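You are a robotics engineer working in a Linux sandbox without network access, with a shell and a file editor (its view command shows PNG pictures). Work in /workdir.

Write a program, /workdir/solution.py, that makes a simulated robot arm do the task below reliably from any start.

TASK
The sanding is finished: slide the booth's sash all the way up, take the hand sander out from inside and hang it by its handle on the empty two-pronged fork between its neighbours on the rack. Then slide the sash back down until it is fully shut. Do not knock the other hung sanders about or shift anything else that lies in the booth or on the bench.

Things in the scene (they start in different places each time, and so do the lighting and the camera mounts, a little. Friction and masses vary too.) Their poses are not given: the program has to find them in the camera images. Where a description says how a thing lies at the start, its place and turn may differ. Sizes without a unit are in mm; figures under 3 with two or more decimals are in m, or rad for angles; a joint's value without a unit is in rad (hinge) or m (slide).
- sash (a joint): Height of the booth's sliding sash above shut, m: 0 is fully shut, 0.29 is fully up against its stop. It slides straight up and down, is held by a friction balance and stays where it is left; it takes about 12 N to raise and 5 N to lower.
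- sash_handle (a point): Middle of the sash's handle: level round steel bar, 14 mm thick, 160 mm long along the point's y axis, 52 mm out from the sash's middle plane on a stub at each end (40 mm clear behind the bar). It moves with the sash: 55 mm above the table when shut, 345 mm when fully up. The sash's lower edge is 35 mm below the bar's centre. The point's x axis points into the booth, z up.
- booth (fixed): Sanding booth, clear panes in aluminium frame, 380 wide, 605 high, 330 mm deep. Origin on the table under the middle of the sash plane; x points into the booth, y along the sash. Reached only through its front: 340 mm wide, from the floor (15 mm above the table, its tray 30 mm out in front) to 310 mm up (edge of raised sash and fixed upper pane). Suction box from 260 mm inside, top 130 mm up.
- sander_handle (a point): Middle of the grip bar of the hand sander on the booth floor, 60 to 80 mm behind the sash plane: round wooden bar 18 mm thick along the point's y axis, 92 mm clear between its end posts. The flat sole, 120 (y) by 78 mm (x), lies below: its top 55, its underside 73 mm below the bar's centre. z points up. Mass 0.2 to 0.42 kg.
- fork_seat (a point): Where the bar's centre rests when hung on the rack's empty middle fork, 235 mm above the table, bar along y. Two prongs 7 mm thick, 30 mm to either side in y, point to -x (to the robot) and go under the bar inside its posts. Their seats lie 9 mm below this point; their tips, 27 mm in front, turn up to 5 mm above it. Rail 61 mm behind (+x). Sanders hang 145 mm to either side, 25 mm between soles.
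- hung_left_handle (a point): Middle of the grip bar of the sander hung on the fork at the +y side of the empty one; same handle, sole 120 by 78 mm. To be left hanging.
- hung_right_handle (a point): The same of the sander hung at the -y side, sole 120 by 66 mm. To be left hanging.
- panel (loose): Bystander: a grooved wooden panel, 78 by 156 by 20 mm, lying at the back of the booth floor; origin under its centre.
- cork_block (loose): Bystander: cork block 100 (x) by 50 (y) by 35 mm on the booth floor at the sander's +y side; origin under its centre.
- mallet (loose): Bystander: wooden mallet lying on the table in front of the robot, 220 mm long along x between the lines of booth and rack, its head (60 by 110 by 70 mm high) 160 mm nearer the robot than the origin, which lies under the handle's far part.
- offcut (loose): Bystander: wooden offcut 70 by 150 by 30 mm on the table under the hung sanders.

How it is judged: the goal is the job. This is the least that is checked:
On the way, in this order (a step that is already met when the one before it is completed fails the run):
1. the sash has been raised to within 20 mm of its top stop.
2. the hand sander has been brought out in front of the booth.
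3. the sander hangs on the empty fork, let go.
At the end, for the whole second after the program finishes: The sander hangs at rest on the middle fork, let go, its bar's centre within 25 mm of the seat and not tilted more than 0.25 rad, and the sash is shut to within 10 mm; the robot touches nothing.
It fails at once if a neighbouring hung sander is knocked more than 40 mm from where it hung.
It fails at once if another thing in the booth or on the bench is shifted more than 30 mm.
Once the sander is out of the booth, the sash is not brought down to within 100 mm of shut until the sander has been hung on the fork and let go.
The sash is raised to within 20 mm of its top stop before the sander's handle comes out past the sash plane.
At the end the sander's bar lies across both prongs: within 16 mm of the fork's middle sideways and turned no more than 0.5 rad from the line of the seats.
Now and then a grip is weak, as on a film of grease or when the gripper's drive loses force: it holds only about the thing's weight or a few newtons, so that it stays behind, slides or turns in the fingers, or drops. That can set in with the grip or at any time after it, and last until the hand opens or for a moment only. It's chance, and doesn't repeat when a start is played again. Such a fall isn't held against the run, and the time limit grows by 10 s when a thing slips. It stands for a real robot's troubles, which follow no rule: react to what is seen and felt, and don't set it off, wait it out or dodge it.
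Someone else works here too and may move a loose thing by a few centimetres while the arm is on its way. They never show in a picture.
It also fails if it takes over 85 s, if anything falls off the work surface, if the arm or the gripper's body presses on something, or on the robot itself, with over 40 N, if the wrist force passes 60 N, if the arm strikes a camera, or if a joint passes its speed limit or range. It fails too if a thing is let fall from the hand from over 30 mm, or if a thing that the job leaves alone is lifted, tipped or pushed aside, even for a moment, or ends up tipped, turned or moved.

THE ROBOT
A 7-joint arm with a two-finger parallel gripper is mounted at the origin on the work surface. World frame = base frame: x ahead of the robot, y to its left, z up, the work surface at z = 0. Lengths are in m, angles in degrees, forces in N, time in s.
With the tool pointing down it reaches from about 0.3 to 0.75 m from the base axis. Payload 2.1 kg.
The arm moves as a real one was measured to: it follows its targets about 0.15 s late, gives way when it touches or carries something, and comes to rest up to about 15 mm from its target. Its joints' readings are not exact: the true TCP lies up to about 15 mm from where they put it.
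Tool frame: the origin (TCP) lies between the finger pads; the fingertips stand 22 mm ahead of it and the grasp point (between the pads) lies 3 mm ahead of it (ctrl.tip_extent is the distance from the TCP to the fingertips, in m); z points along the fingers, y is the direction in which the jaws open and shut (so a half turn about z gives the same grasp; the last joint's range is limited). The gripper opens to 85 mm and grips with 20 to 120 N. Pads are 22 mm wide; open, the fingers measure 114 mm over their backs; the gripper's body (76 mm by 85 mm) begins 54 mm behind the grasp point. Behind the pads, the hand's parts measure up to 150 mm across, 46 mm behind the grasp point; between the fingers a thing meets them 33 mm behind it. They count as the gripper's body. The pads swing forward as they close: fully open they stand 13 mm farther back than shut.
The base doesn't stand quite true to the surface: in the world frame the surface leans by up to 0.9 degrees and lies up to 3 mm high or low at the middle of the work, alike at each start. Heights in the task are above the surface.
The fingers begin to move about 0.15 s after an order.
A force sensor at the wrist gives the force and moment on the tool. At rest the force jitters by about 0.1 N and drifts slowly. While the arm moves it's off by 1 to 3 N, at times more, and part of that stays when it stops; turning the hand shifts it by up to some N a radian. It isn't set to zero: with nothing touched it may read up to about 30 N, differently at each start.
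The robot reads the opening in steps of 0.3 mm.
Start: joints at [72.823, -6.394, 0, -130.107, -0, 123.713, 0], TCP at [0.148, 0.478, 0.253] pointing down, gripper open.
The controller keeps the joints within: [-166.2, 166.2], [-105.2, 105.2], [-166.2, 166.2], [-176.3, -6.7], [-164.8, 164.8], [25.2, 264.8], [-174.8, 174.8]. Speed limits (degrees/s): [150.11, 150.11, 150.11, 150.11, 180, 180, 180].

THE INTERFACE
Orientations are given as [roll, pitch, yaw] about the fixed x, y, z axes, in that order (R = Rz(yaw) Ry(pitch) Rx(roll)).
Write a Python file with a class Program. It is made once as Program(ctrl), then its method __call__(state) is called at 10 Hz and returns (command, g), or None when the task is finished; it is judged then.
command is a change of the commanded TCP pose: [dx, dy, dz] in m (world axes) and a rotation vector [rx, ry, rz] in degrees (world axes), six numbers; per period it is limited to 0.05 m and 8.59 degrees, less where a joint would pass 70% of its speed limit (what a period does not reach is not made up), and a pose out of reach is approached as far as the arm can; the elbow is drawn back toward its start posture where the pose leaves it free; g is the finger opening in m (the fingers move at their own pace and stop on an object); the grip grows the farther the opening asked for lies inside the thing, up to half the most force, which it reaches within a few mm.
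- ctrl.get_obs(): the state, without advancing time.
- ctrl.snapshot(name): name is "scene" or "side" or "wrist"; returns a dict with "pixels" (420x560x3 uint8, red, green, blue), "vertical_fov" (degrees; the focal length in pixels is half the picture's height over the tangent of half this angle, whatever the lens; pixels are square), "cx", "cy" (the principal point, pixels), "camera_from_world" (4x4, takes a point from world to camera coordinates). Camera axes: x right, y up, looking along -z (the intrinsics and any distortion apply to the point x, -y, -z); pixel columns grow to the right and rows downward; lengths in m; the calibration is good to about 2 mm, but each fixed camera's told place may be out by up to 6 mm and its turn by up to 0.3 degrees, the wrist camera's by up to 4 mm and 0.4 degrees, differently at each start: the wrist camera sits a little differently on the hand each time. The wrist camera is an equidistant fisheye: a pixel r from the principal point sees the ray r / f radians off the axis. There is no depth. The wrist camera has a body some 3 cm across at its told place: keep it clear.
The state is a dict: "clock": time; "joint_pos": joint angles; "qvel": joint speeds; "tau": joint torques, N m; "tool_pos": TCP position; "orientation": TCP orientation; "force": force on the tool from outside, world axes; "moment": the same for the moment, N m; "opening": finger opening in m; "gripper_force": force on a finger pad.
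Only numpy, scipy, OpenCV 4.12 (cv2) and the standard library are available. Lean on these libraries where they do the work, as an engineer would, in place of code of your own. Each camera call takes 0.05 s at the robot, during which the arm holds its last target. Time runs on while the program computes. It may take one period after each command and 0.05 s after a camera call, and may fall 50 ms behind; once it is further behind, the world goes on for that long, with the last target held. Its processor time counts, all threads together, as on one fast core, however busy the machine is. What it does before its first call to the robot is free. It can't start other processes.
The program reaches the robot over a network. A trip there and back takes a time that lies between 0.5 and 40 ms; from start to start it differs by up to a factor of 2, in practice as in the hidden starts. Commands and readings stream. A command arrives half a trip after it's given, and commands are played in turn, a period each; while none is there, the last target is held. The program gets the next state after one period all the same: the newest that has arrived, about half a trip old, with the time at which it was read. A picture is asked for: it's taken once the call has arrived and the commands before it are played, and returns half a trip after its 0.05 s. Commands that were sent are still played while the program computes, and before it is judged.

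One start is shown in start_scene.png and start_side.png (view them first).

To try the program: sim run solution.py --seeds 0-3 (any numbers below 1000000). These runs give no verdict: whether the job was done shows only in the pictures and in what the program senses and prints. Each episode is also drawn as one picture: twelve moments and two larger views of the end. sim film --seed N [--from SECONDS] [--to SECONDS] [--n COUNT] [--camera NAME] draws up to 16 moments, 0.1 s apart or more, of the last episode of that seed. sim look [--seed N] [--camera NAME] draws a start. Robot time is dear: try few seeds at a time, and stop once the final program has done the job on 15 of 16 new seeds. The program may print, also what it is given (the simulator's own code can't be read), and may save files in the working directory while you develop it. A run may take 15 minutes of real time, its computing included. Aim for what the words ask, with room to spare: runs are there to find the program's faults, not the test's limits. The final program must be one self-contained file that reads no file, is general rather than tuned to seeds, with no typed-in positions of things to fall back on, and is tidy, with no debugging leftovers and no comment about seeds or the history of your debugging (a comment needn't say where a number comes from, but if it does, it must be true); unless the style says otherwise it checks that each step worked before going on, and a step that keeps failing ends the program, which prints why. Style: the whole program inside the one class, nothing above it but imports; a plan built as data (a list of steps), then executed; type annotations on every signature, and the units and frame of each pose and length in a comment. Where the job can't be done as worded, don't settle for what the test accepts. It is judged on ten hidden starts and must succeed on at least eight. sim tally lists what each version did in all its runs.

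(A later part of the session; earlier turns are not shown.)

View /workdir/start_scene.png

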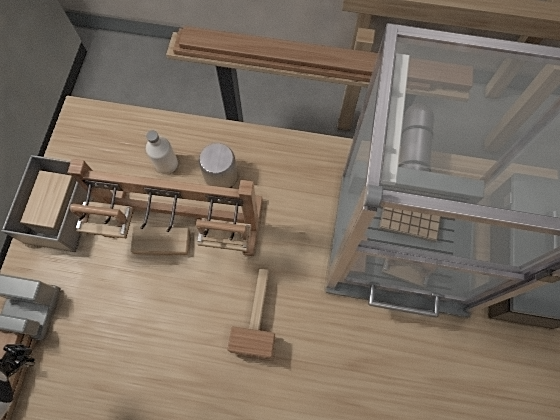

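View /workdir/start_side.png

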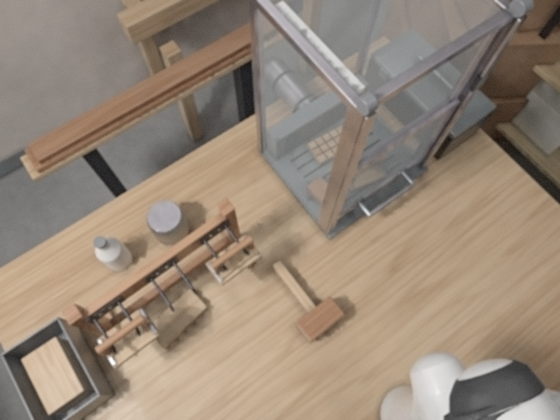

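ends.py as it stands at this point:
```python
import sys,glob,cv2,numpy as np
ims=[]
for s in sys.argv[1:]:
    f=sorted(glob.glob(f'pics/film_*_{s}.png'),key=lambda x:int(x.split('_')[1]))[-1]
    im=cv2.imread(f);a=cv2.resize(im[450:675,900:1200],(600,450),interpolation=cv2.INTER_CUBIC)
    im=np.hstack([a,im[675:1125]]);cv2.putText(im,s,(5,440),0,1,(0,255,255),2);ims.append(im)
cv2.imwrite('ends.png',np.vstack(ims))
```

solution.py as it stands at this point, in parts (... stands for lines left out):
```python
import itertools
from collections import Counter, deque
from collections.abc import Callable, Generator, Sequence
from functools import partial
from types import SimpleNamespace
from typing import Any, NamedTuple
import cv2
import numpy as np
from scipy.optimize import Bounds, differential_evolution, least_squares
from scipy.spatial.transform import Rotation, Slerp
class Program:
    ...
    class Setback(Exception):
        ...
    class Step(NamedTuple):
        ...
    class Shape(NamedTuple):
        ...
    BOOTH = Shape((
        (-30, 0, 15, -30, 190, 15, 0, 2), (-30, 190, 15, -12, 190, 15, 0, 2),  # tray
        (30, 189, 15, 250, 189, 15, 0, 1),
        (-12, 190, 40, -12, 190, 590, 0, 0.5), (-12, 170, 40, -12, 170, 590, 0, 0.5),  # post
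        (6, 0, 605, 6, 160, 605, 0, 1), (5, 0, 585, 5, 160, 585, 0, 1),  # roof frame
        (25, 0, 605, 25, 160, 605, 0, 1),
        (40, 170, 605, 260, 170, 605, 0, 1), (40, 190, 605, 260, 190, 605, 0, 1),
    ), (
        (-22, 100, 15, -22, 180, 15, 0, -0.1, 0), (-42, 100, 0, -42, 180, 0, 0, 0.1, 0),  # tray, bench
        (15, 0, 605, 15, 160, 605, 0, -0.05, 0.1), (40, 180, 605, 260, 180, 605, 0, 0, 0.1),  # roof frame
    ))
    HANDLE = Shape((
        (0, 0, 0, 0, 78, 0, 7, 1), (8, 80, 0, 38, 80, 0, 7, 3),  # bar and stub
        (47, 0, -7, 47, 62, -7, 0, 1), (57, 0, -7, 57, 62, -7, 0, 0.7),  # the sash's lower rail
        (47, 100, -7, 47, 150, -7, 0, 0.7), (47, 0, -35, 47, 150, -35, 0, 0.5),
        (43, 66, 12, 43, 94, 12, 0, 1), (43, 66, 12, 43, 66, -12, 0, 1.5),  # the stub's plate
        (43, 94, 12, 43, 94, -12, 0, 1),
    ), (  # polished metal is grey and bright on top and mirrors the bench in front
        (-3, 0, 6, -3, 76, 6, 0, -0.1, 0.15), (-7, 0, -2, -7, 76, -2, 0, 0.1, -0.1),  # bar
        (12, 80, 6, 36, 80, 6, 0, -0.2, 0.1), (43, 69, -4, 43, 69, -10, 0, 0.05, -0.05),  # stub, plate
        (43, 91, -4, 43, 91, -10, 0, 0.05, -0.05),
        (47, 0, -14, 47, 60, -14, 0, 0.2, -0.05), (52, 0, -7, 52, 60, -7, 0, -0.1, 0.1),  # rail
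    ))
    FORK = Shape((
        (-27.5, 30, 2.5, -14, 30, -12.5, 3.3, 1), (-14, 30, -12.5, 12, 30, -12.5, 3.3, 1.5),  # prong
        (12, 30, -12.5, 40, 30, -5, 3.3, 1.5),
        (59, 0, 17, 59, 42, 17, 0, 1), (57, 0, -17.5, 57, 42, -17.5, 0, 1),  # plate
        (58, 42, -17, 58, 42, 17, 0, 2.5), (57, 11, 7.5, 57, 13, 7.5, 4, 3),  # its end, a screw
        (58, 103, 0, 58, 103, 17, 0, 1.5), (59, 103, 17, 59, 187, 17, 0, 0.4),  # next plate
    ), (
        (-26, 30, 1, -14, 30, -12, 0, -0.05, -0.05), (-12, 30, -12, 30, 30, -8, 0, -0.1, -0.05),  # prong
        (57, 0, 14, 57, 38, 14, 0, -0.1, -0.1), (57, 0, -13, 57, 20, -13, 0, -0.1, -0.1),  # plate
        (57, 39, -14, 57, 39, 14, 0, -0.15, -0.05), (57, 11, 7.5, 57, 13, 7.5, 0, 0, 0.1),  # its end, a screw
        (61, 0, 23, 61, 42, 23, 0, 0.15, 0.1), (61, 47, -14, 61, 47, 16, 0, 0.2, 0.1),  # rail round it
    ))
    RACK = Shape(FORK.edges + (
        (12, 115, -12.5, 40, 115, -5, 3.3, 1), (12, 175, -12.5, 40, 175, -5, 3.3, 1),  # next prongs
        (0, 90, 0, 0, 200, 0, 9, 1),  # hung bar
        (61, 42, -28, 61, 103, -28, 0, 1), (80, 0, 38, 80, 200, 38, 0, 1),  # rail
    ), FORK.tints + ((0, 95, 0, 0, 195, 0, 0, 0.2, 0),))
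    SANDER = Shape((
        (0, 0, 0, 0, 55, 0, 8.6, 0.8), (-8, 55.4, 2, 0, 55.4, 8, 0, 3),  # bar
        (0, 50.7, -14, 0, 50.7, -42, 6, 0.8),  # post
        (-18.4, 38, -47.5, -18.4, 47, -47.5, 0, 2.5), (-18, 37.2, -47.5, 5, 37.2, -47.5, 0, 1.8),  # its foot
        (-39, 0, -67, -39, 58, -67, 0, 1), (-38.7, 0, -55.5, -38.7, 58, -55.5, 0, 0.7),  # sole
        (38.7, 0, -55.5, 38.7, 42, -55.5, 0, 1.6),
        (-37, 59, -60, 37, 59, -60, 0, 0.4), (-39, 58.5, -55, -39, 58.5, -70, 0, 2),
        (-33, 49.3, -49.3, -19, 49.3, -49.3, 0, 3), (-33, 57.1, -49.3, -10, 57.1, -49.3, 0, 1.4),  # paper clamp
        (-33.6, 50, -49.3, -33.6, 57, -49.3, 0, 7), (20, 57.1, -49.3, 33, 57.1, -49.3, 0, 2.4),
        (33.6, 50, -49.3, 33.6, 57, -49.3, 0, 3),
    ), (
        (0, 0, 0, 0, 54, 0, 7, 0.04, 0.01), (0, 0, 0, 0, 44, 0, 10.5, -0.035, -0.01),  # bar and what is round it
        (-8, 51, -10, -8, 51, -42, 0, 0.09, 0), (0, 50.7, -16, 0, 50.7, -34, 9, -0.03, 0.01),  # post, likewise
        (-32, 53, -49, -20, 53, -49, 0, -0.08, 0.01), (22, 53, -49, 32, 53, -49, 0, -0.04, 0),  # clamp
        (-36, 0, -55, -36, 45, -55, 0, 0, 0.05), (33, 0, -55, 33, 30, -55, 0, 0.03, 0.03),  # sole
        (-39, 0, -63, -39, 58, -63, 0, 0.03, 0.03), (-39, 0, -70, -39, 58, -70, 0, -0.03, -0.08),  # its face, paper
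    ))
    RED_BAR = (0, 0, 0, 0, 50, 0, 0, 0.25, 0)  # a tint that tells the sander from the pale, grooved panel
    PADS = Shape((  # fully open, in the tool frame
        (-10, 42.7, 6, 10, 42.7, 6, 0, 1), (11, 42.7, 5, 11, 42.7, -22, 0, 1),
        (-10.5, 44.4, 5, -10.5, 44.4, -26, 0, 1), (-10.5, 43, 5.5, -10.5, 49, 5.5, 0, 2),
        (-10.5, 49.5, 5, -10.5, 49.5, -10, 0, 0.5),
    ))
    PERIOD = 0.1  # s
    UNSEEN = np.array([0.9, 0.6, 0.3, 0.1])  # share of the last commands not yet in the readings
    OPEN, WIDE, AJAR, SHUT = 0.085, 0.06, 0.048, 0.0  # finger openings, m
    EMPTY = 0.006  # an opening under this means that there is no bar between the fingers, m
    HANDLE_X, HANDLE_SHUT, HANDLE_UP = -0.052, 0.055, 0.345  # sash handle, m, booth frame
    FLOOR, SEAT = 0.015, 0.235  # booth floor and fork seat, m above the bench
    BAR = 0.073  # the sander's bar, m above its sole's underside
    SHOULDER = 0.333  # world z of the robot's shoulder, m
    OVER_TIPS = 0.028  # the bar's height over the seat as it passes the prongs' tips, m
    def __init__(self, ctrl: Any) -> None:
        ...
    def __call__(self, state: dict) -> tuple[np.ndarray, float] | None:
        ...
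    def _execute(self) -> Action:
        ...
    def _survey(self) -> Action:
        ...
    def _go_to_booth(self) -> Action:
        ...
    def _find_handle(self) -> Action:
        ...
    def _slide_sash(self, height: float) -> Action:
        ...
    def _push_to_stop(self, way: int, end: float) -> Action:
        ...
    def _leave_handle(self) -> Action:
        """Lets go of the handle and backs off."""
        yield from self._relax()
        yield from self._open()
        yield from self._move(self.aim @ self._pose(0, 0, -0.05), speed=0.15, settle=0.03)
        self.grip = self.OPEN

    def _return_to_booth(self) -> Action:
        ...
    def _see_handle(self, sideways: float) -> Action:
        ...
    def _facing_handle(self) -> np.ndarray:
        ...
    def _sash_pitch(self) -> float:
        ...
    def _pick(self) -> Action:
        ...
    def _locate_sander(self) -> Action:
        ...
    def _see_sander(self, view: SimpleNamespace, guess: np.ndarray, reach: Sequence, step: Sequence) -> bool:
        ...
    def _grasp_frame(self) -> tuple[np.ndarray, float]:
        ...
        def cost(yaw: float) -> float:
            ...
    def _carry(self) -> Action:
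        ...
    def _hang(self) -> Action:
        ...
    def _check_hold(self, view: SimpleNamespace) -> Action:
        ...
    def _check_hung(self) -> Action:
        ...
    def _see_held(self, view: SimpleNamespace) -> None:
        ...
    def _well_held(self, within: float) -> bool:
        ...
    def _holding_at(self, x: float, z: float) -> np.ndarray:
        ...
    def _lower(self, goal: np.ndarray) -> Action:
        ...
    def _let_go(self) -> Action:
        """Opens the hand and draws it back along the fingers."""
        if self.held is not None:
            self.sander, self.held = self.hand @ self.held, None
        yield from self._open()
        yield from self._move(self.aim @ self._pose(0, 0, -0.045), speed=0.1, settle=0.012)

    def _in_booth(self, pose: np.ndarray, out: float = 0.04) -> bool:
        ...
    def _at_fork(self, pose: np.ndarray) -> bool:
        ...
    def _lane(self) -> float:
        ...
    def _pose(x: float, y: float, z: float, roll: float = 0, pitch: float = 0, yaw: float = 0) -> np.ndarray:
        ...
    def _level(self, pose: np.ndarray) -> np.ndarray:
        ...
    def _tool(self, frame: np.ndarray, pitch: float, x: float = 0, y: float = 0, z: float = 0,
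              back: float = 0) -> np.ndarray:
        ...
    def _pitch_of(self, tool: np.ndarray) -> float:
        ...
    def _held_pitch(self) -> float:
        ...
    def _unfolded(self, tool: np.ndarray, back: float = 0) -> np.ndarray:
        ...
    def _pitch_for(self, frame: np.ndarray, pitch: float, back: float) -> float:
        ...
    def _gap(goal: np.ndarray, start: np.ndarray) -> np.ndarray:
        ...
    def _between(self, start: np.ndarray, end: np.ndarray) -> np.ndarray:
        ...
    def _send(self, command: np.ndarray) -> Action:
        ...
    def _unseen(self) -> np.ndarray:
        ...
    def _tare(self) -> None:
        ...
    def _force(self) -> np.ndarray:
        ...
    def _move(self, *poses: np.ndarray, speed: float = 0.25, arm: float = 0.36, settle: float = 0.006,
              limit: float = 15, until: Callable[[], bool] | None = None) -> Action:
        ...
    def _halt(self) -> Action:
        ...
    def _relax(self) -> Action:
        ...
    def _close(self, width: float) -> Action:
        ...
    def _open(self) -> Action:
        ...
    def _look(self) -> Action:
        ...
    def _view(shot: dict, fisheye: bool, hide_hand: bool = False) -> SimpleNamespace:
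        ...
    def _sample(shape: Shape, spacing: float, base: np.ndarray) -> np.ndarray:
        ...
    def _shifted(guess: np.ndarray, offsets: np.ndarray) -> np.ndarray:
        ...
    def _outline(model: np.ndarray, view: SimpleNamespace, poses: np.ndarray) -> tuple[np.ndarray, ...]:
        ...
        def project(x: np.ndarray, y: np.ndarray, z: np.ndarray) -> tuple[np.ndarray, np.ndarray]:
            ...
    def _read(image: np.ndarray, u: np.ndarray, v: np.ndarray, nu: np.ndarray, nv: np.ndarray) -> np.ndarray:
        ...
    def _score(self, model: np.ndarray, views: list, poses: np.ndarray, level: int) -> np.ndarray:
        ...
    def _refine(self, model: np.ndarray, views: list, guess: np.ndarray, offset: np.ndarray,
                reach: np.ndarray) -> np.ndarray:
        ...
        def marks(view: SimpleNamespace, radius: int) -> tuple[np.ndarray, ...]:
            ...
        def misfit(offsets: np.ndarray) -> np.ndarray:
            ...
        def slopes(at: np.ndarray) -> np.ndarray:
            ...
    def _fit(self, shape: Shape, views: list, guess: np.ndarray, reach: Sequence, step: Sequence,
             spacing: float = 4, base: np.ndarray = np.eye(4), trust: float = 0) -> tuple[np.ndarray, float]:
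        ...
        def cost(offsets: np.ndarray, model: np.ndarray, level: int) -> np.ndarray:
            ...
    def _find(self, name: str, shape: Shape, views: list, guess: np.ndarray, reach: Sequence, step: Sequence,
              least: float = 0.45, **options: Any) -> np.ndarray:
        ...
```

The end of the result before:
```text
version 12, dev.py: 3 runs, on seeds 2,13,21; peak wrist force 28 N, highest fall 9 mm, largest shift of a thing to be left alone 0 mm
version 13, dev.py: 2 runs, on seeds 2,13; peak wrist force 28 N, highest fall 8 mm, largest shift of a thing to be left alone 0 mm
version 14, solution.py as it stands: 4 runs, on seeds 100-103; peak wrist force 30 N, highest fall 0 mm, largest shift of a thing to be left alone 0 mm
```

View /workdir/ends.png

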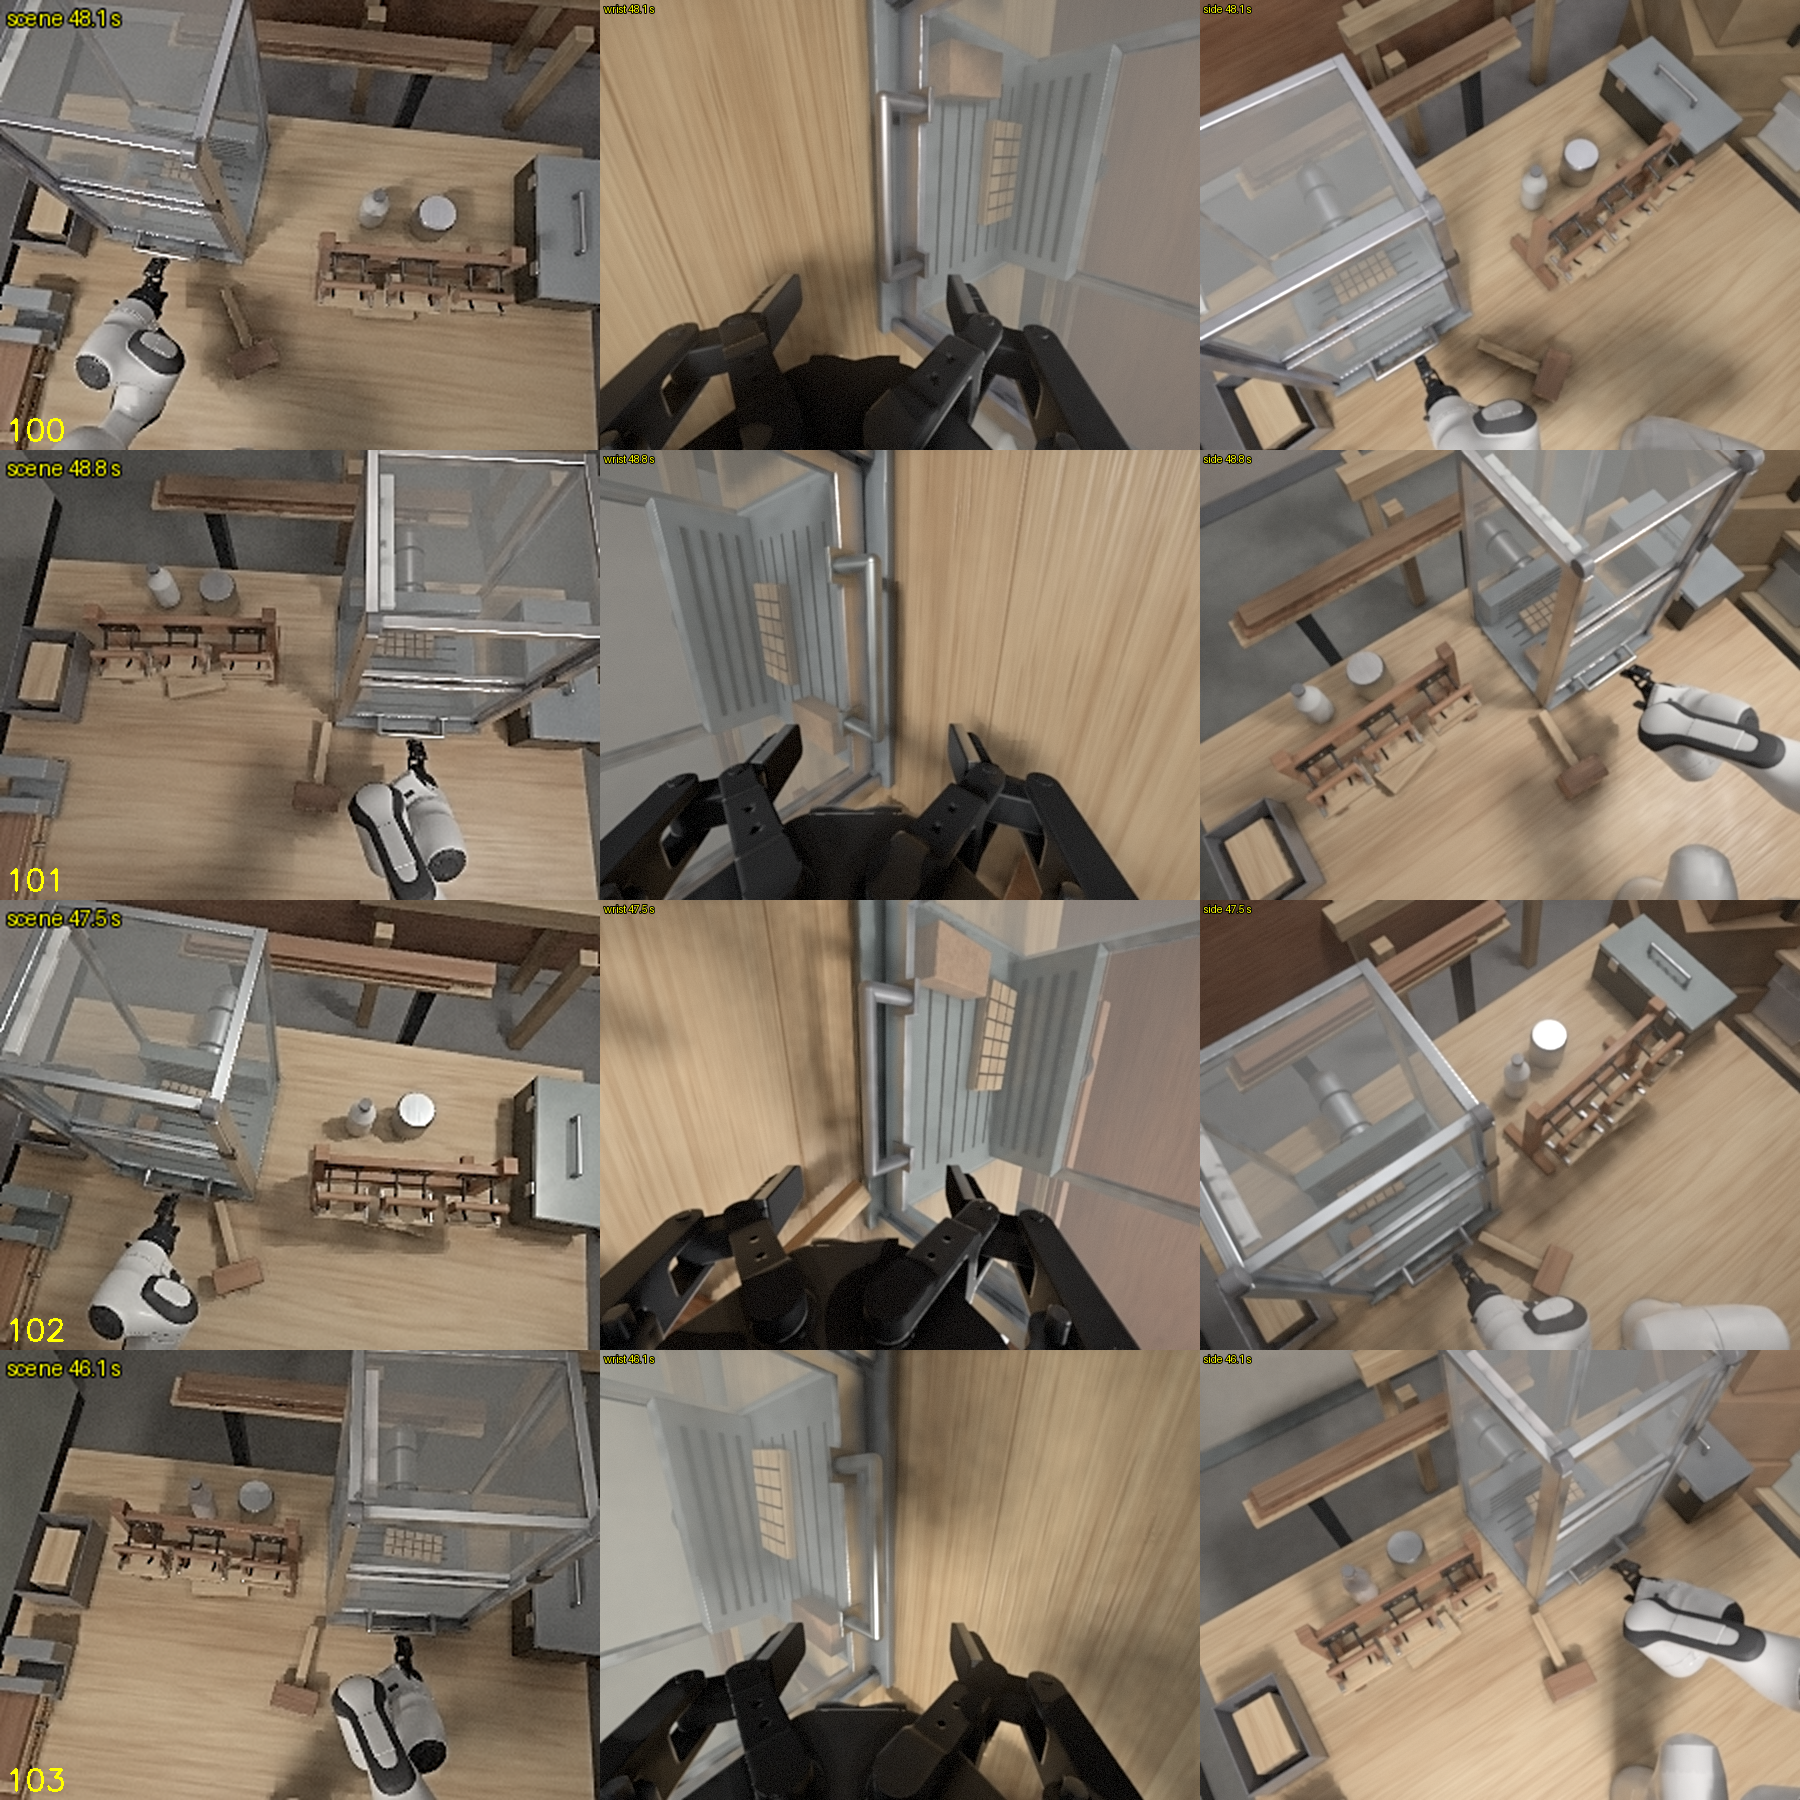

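```bash
cd /workdir && sim run solution.py --seeds 104-107; python ends.py 104 105 106 107
```

View /workdir/ends.png

```text
seed 104: ran (43.92 s, 1.86 s of it while the program computed)
  peaks (forces smoothed over 0.04 s; joint_speed as a share of its limit): {'wrist_N': 27.59, 'joint_speed': 0.72}
  printed:
    Done: the sander hangs on the fork and the sash is shut.
seed 105: ran (45.93 s, 2.42 s of it while the program computed)
  peaks (forces smoothed over 0.04 s; joint_speed as a share of its limit): {'wrist_N': 27.63, 'joint_speed': 0.72}
  printed:
    Done: the sander hangs on the fork and the sash is shut.
seed 106: ran (49.01 s, 2.35 s of it while the program computed)
  peaks (forces smoothed over 0.04 s; joint_speed as a share of its limit): {'wrist_N': 28.32, 'joint_speed': 0.54}
  printed:
    Done: the sander hangs on the fork and the sash is shut.
seed 107: ran (46.58 s, 2.23 s of it while the program computed)
  peaks (forces smoothed over 0.04 s; joint_speed as a share of its limit): {'wrist_N': 24.68, 'joint_speed': 0.72}
  printed:
    Done: the sander hangs on the fork and the sash is shut.
seed 104 drawn, picture: /workdir/pics/film_71_104.png
seed 105 drawn, picture: /workdir/pics/film_71_105.png
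seed 106 drawn, picture: /workdir/pics/film_71_106.png
seed 107 drawn, picture: /workdir/pics/film_71_107.png
4 run
```

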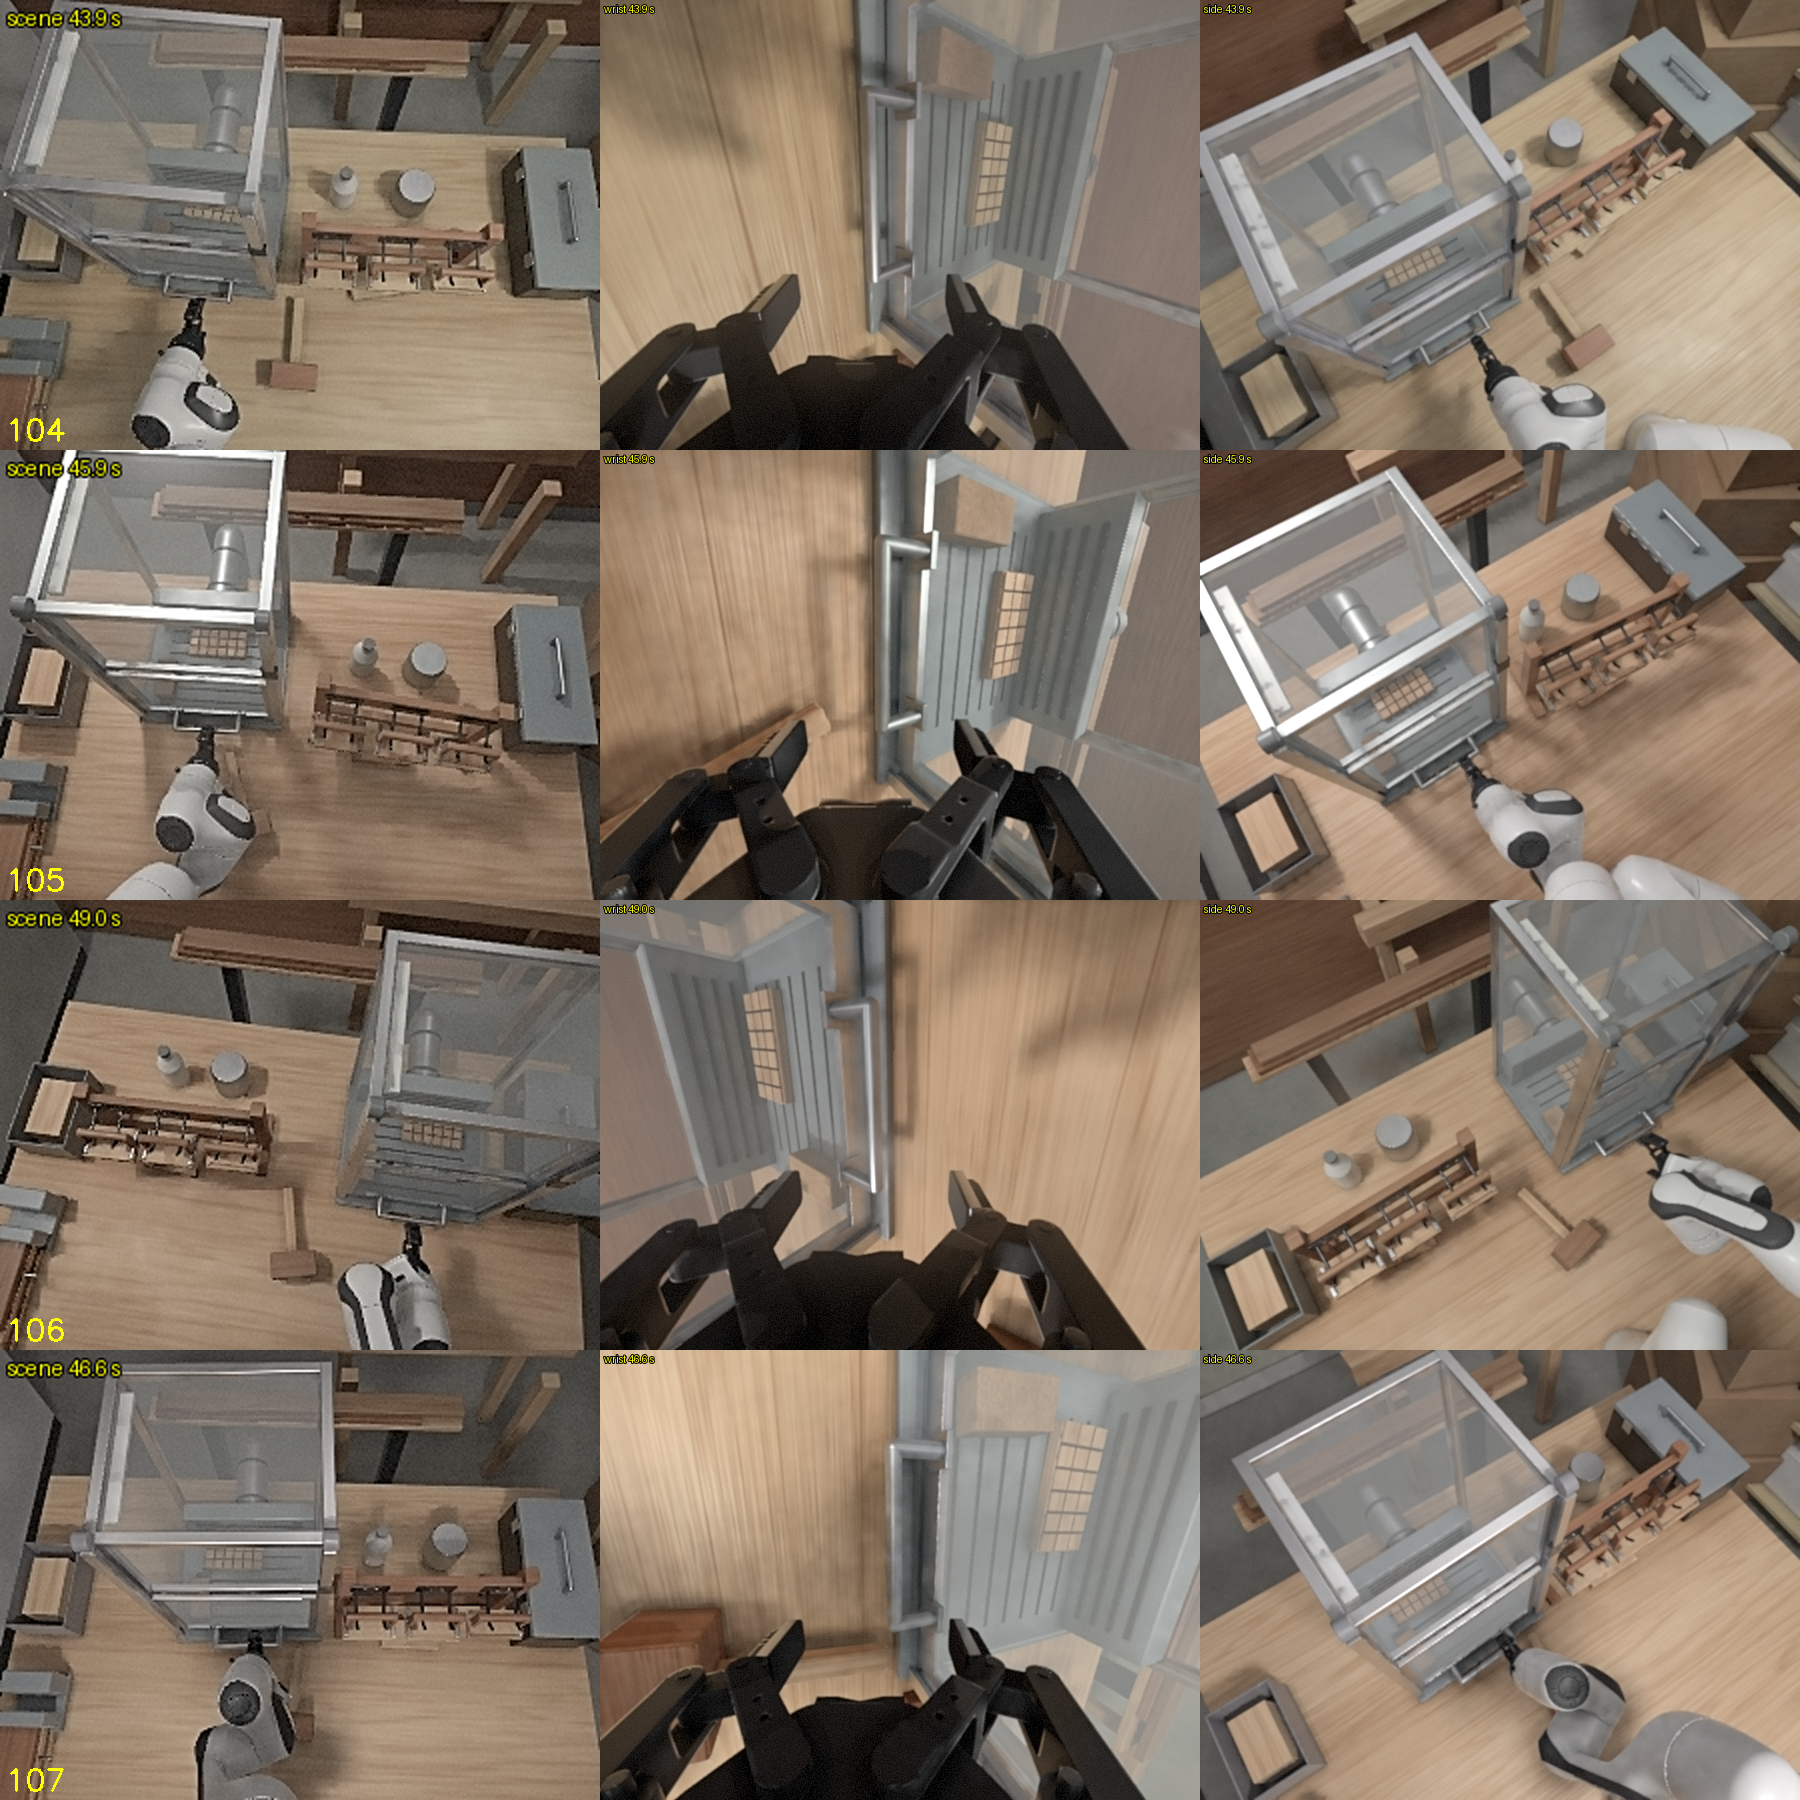

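```bash
cd /workdir && sim run solution.py --seeds 108-111; python ends.py 108 109 110 111; sim tally | tail -1
```

View /workdir/ends.png

```text
seed 108: ran (44.99 s, 2.63 s of it while the program computed)
  peaks (forces smoothed over 0.04 s; joint_speed as a share of its limit): {'wrist_N': 26.56, 'joint_speed': 0.72}
  printed:
    Done: the sander hangs on the fork and the sash is shut.
seed 109: ran (46.16 s, 2.21 s of it while the program computed)
  peaks (forces smoothed over 0.04 s; joint_speed as a share of its limit): {'wrist_N': 29.26, 'joint_speed': 0.69}
  printed:
    Done: the sander hangs on the fork and the sash is shut.
seed 110: ran (45.52 s, 2.58 s of it while the program computed)
  peaks (forces smoothed over 0.04 s; joint_speed as a share of its limit): {'wrist_N': 27.98, 'joint_speed': 0.7}
  printed:
    Done: the sander hangs on the fork and the sash is shut.
seed 111: ran (47.16 s, 2.79 s of it while the program computed)
  peaks (forces smoothed over 0.04 s; joint_speed as a share of its limit): {'wrist_N': 27.09, 'joint_speed': 0.72}
  printed:
    Done: the sander hangs on the fork and the sash is shut.
seed 108 drawn, picture: /workdir/pics/film_75_108.png
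seed 109 drawn, picture: /workdir/pics/film_75_109.png
seed 110 drawn, picture: /workdir/pics/film_75_110.png
seed 111 drawn, picture: /workdir/pics/film_75_111.png
4 run
version 14, solution.py as it stands: 12 runs, on seeds 100-111; peak wrist force 30 N, highest fall 0 mm, largest shift of a thing to be left alone 0 mm
```

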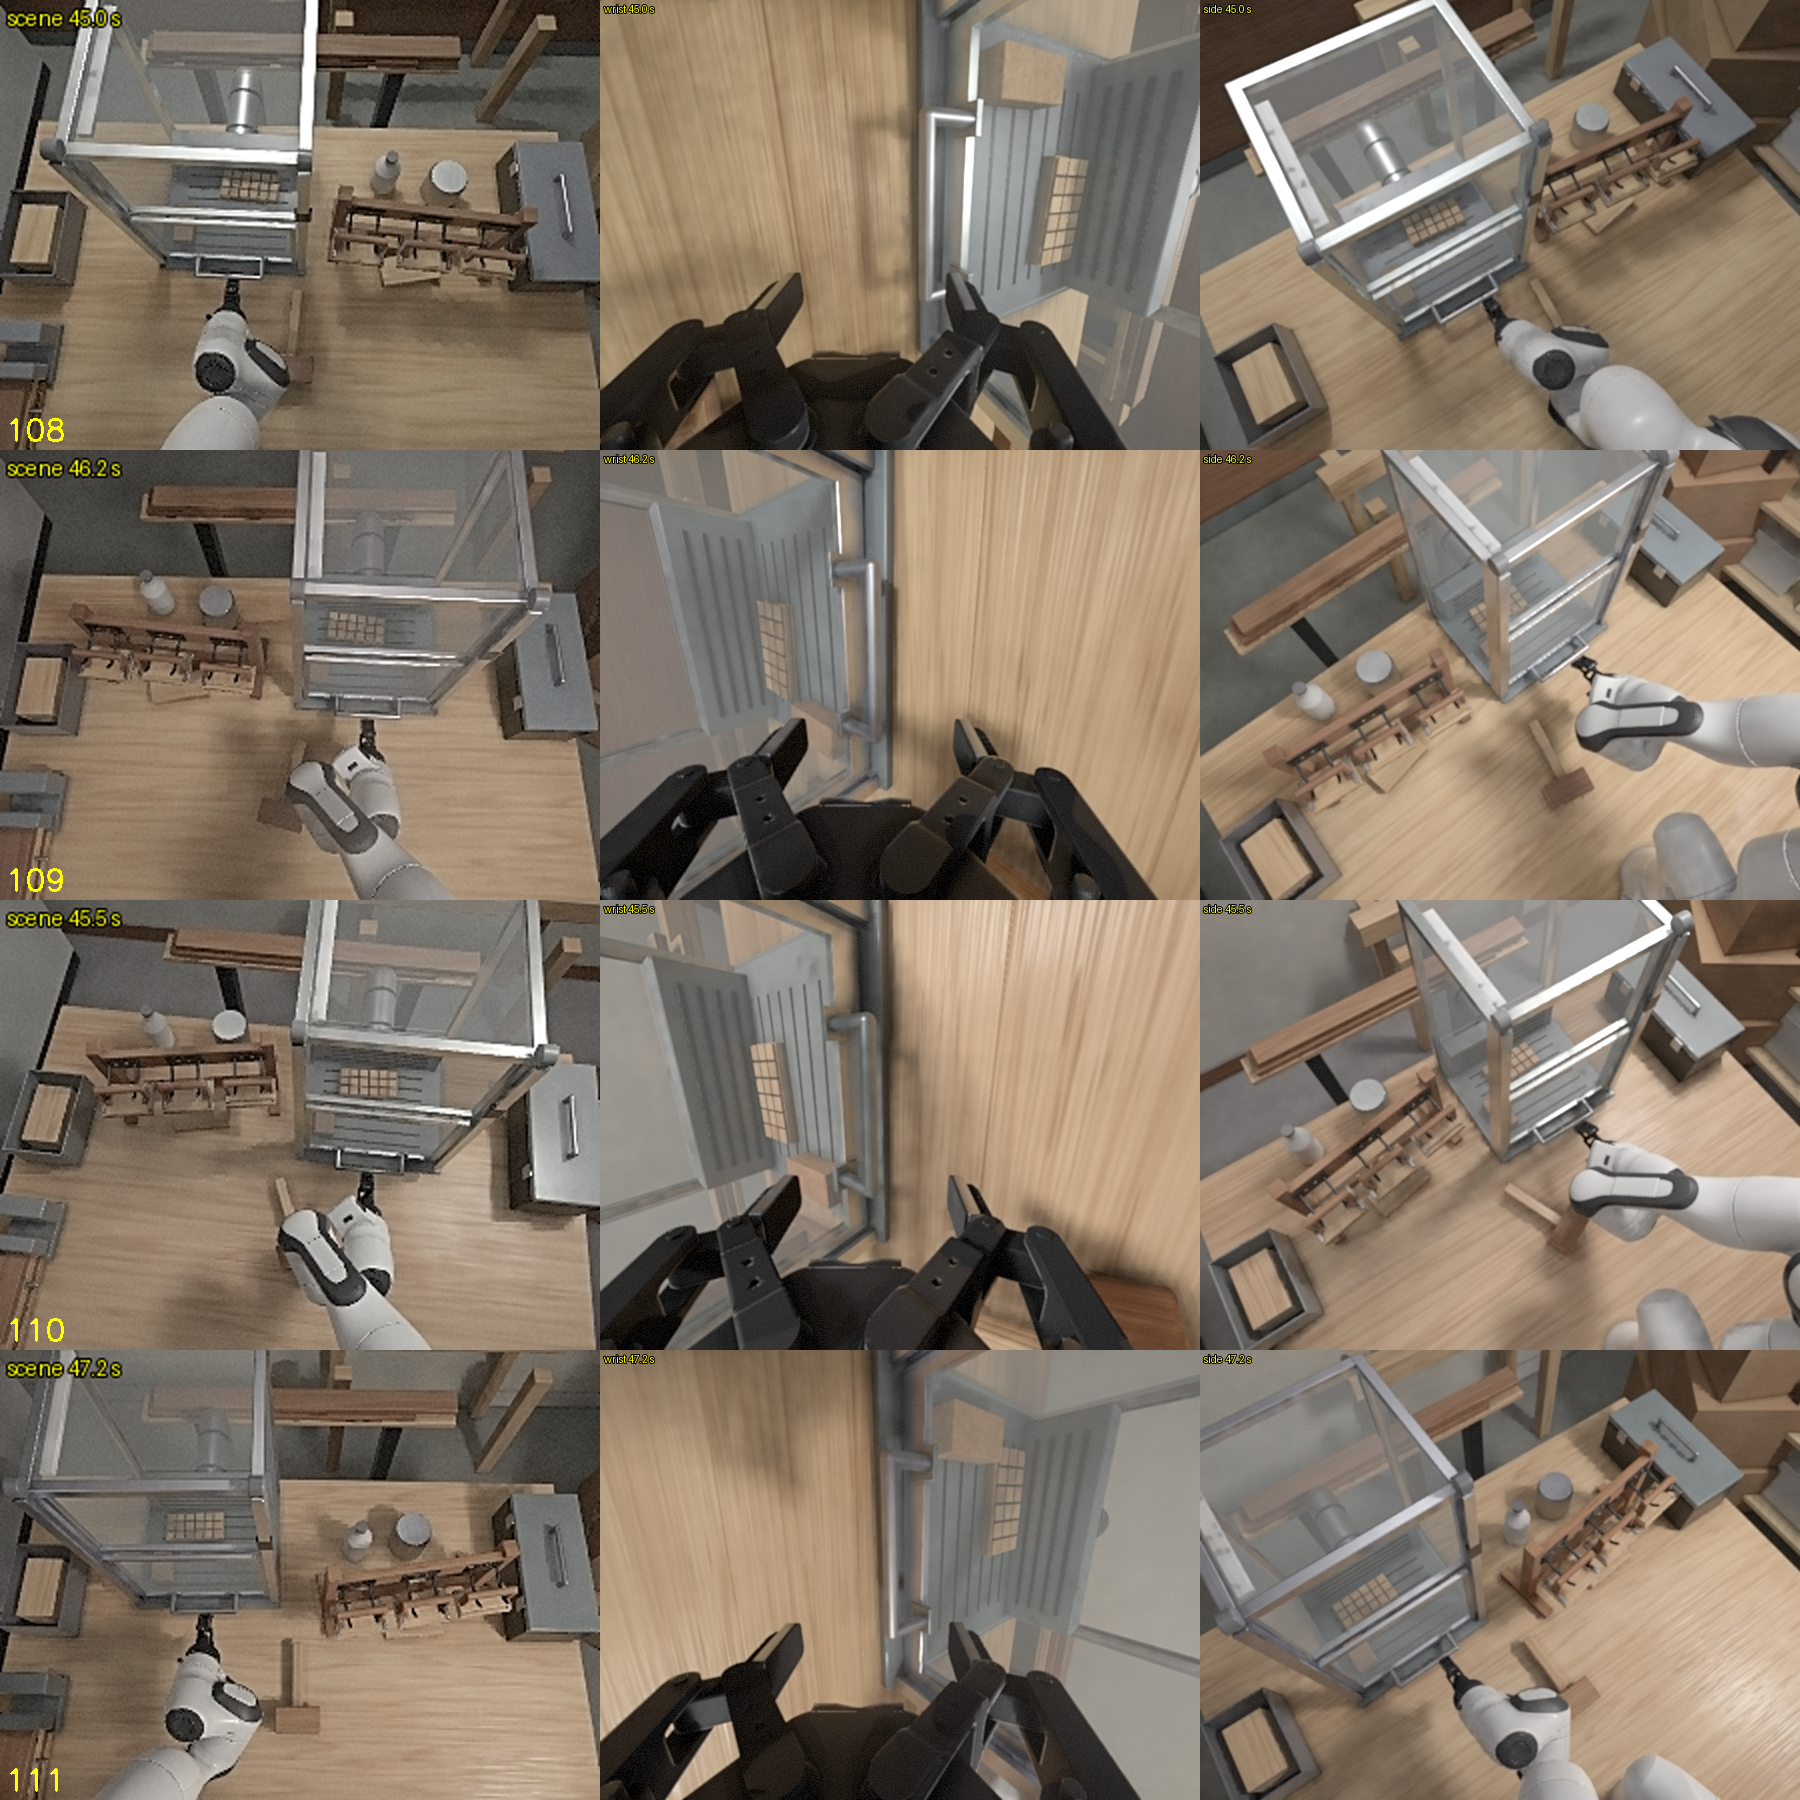

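```bash
cd /workdir && sim run solution.py --seeds 112-115; python ends.py 112 113 114 115; sim tally | tail -1
```

View /workdir/ends.png

```bash
cd /workdir && python - <<'E'
import ast,re
s=open('solution.py').read();t=ast.parse(s)
print([type(n).__name__ for n in t.body])
for f in ast.walk(t):
    if isinstance(f,ast.FunctionDef):
        a=f.args
        bad=[x.arg for x in a.args+a.kwonlyargs+[y for y in (a.vararg,a.kwarg) if y] if x.annotation is None and x.arg!='self']
        if bad or f.returns is None: print('unannotated',f.name,bad)
        if s.count(f.name)<2 and not f.name.startswith('__'): print('unused',f.name)
for c in re.findall(r'\b[A-Z][A-Z_]{2,}\b',s):
    if s.count(c)<2: print('unused const',c)
print([l.strip() for l in s.splitlines() if re.search(r'seed|debug|open\(\S',l) and 'self._open' not in l])
E
```

```text
seed 112: ran (46.63 s, 2.36 s of it while the program computed)
  peaks (forces smoothed over 0.04 s; joint_speed as a share of its limit): {'wrist_N': 26.88, 'joint_speed': 0.59}
  printed:
    Done: the sander hangs on the fork and the sash is shut.
seed 113: ran (44.65 s, 2.32 s of it while the program computed)
  peaks (forces smoothed over 0.04 s; joint_speed as a share of its limit): {'wrist_N': 26.76, 'joint_speed': 0.72}
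  printed:
    Done: the sander hangs on the fork and the sash is shut.
seed 114: ran (48.31 s, 2.76 s of it while the program computed)
  peaks (forces smoothed over 0.04 s; joint_speed as a share of its limit): {'wrist_N': 29.42, 'joint_speed': 0.71}
  printed:
    Done: the sander hangs on the fork and the sash is shut.
seed 115: ran (49.79 s, 2.34 s of it while the program computed)
  peaks (forces smoothed over 0.04 s; joint_speed as a share of its limit): {'wrist_N': 29.41, 'joint_speed': 0.62}
  printed:
    Done: the sander hangs on the fork and the sash is shut.
seed 112 drawn, picture: /workdir/pics/film_79_112.png
seed 113 drawn, picture: /workdir/pics/film_79_113.png
seed 114 drawn, picture: /workdir/pics/film_79_114.png
seed 115 drawn, picture: /workdir/pics/film_79_115.png
4 run
version 14, solution.py as it stands: 16 runs, on seeds 100-115; peak wrist force 30 N, highest fall 0 mm, largest shift of a thing to be left alone 0 mm
```

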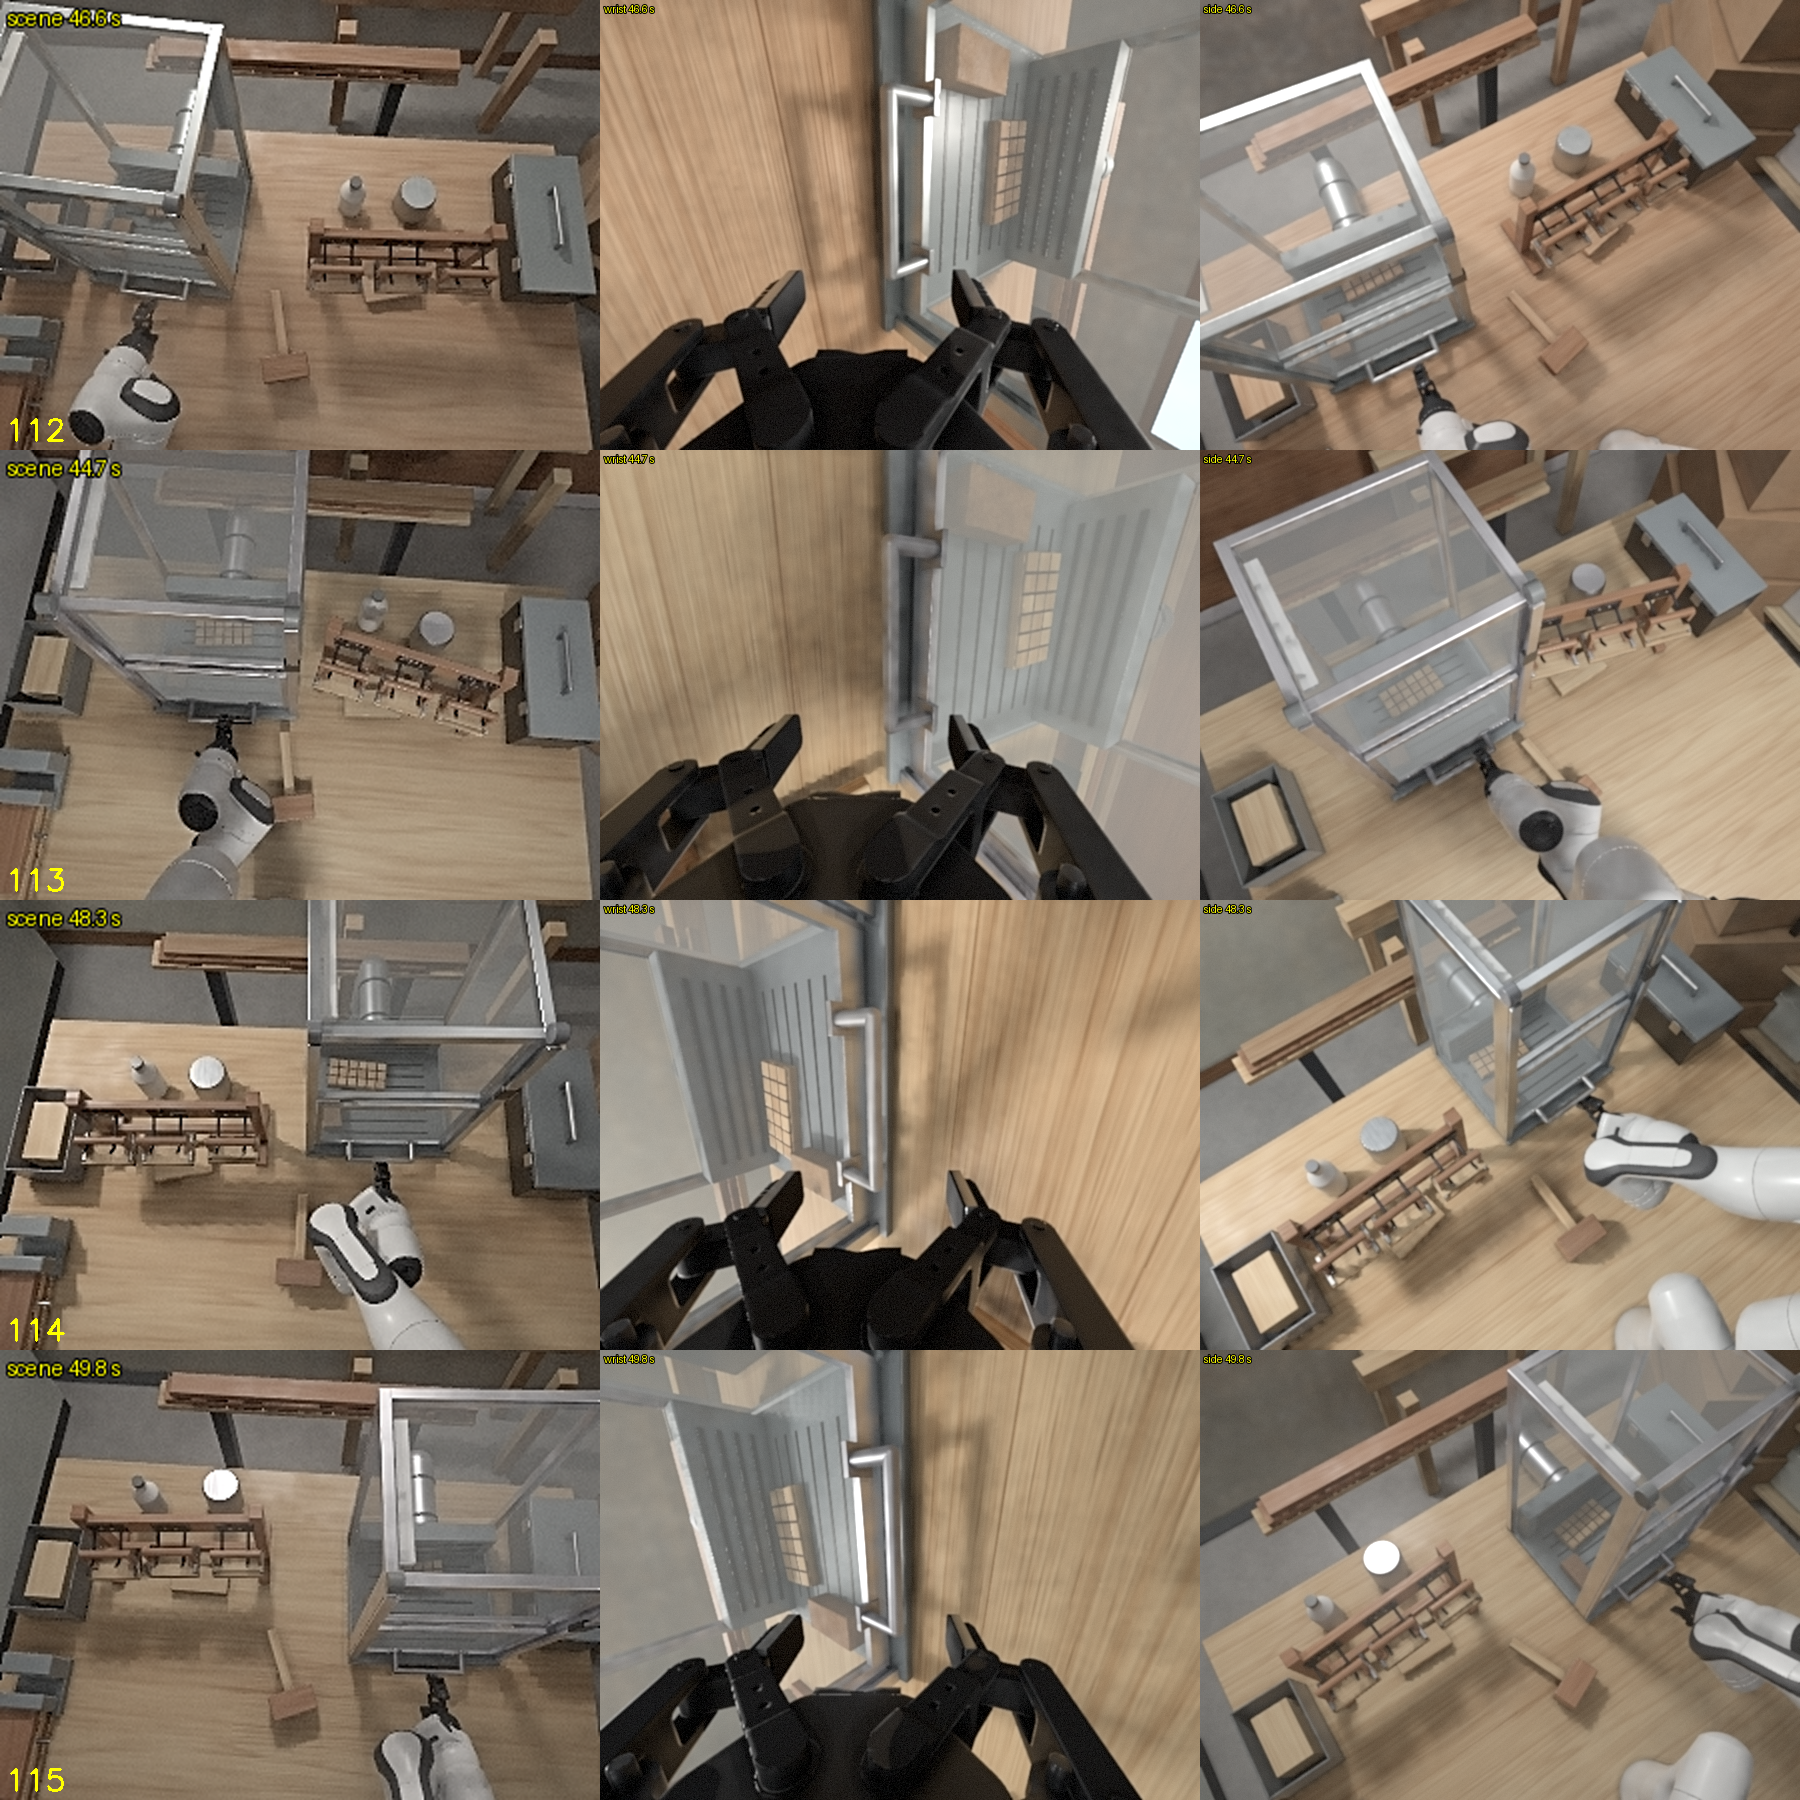

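```text
['Import', 'ImportFrom', 'ImportFrom', 'ImportFrom', 'ImportFrom', 'ImportFrom', 'Import', 'Import', 'ImportFrom', 'ImportFrom', 'ClassDef']
unused const INTER_LINEAR
['def _open(self) -> Action:', 'vectorized=True, updating="deferred", polish=False, seed=0)']
```

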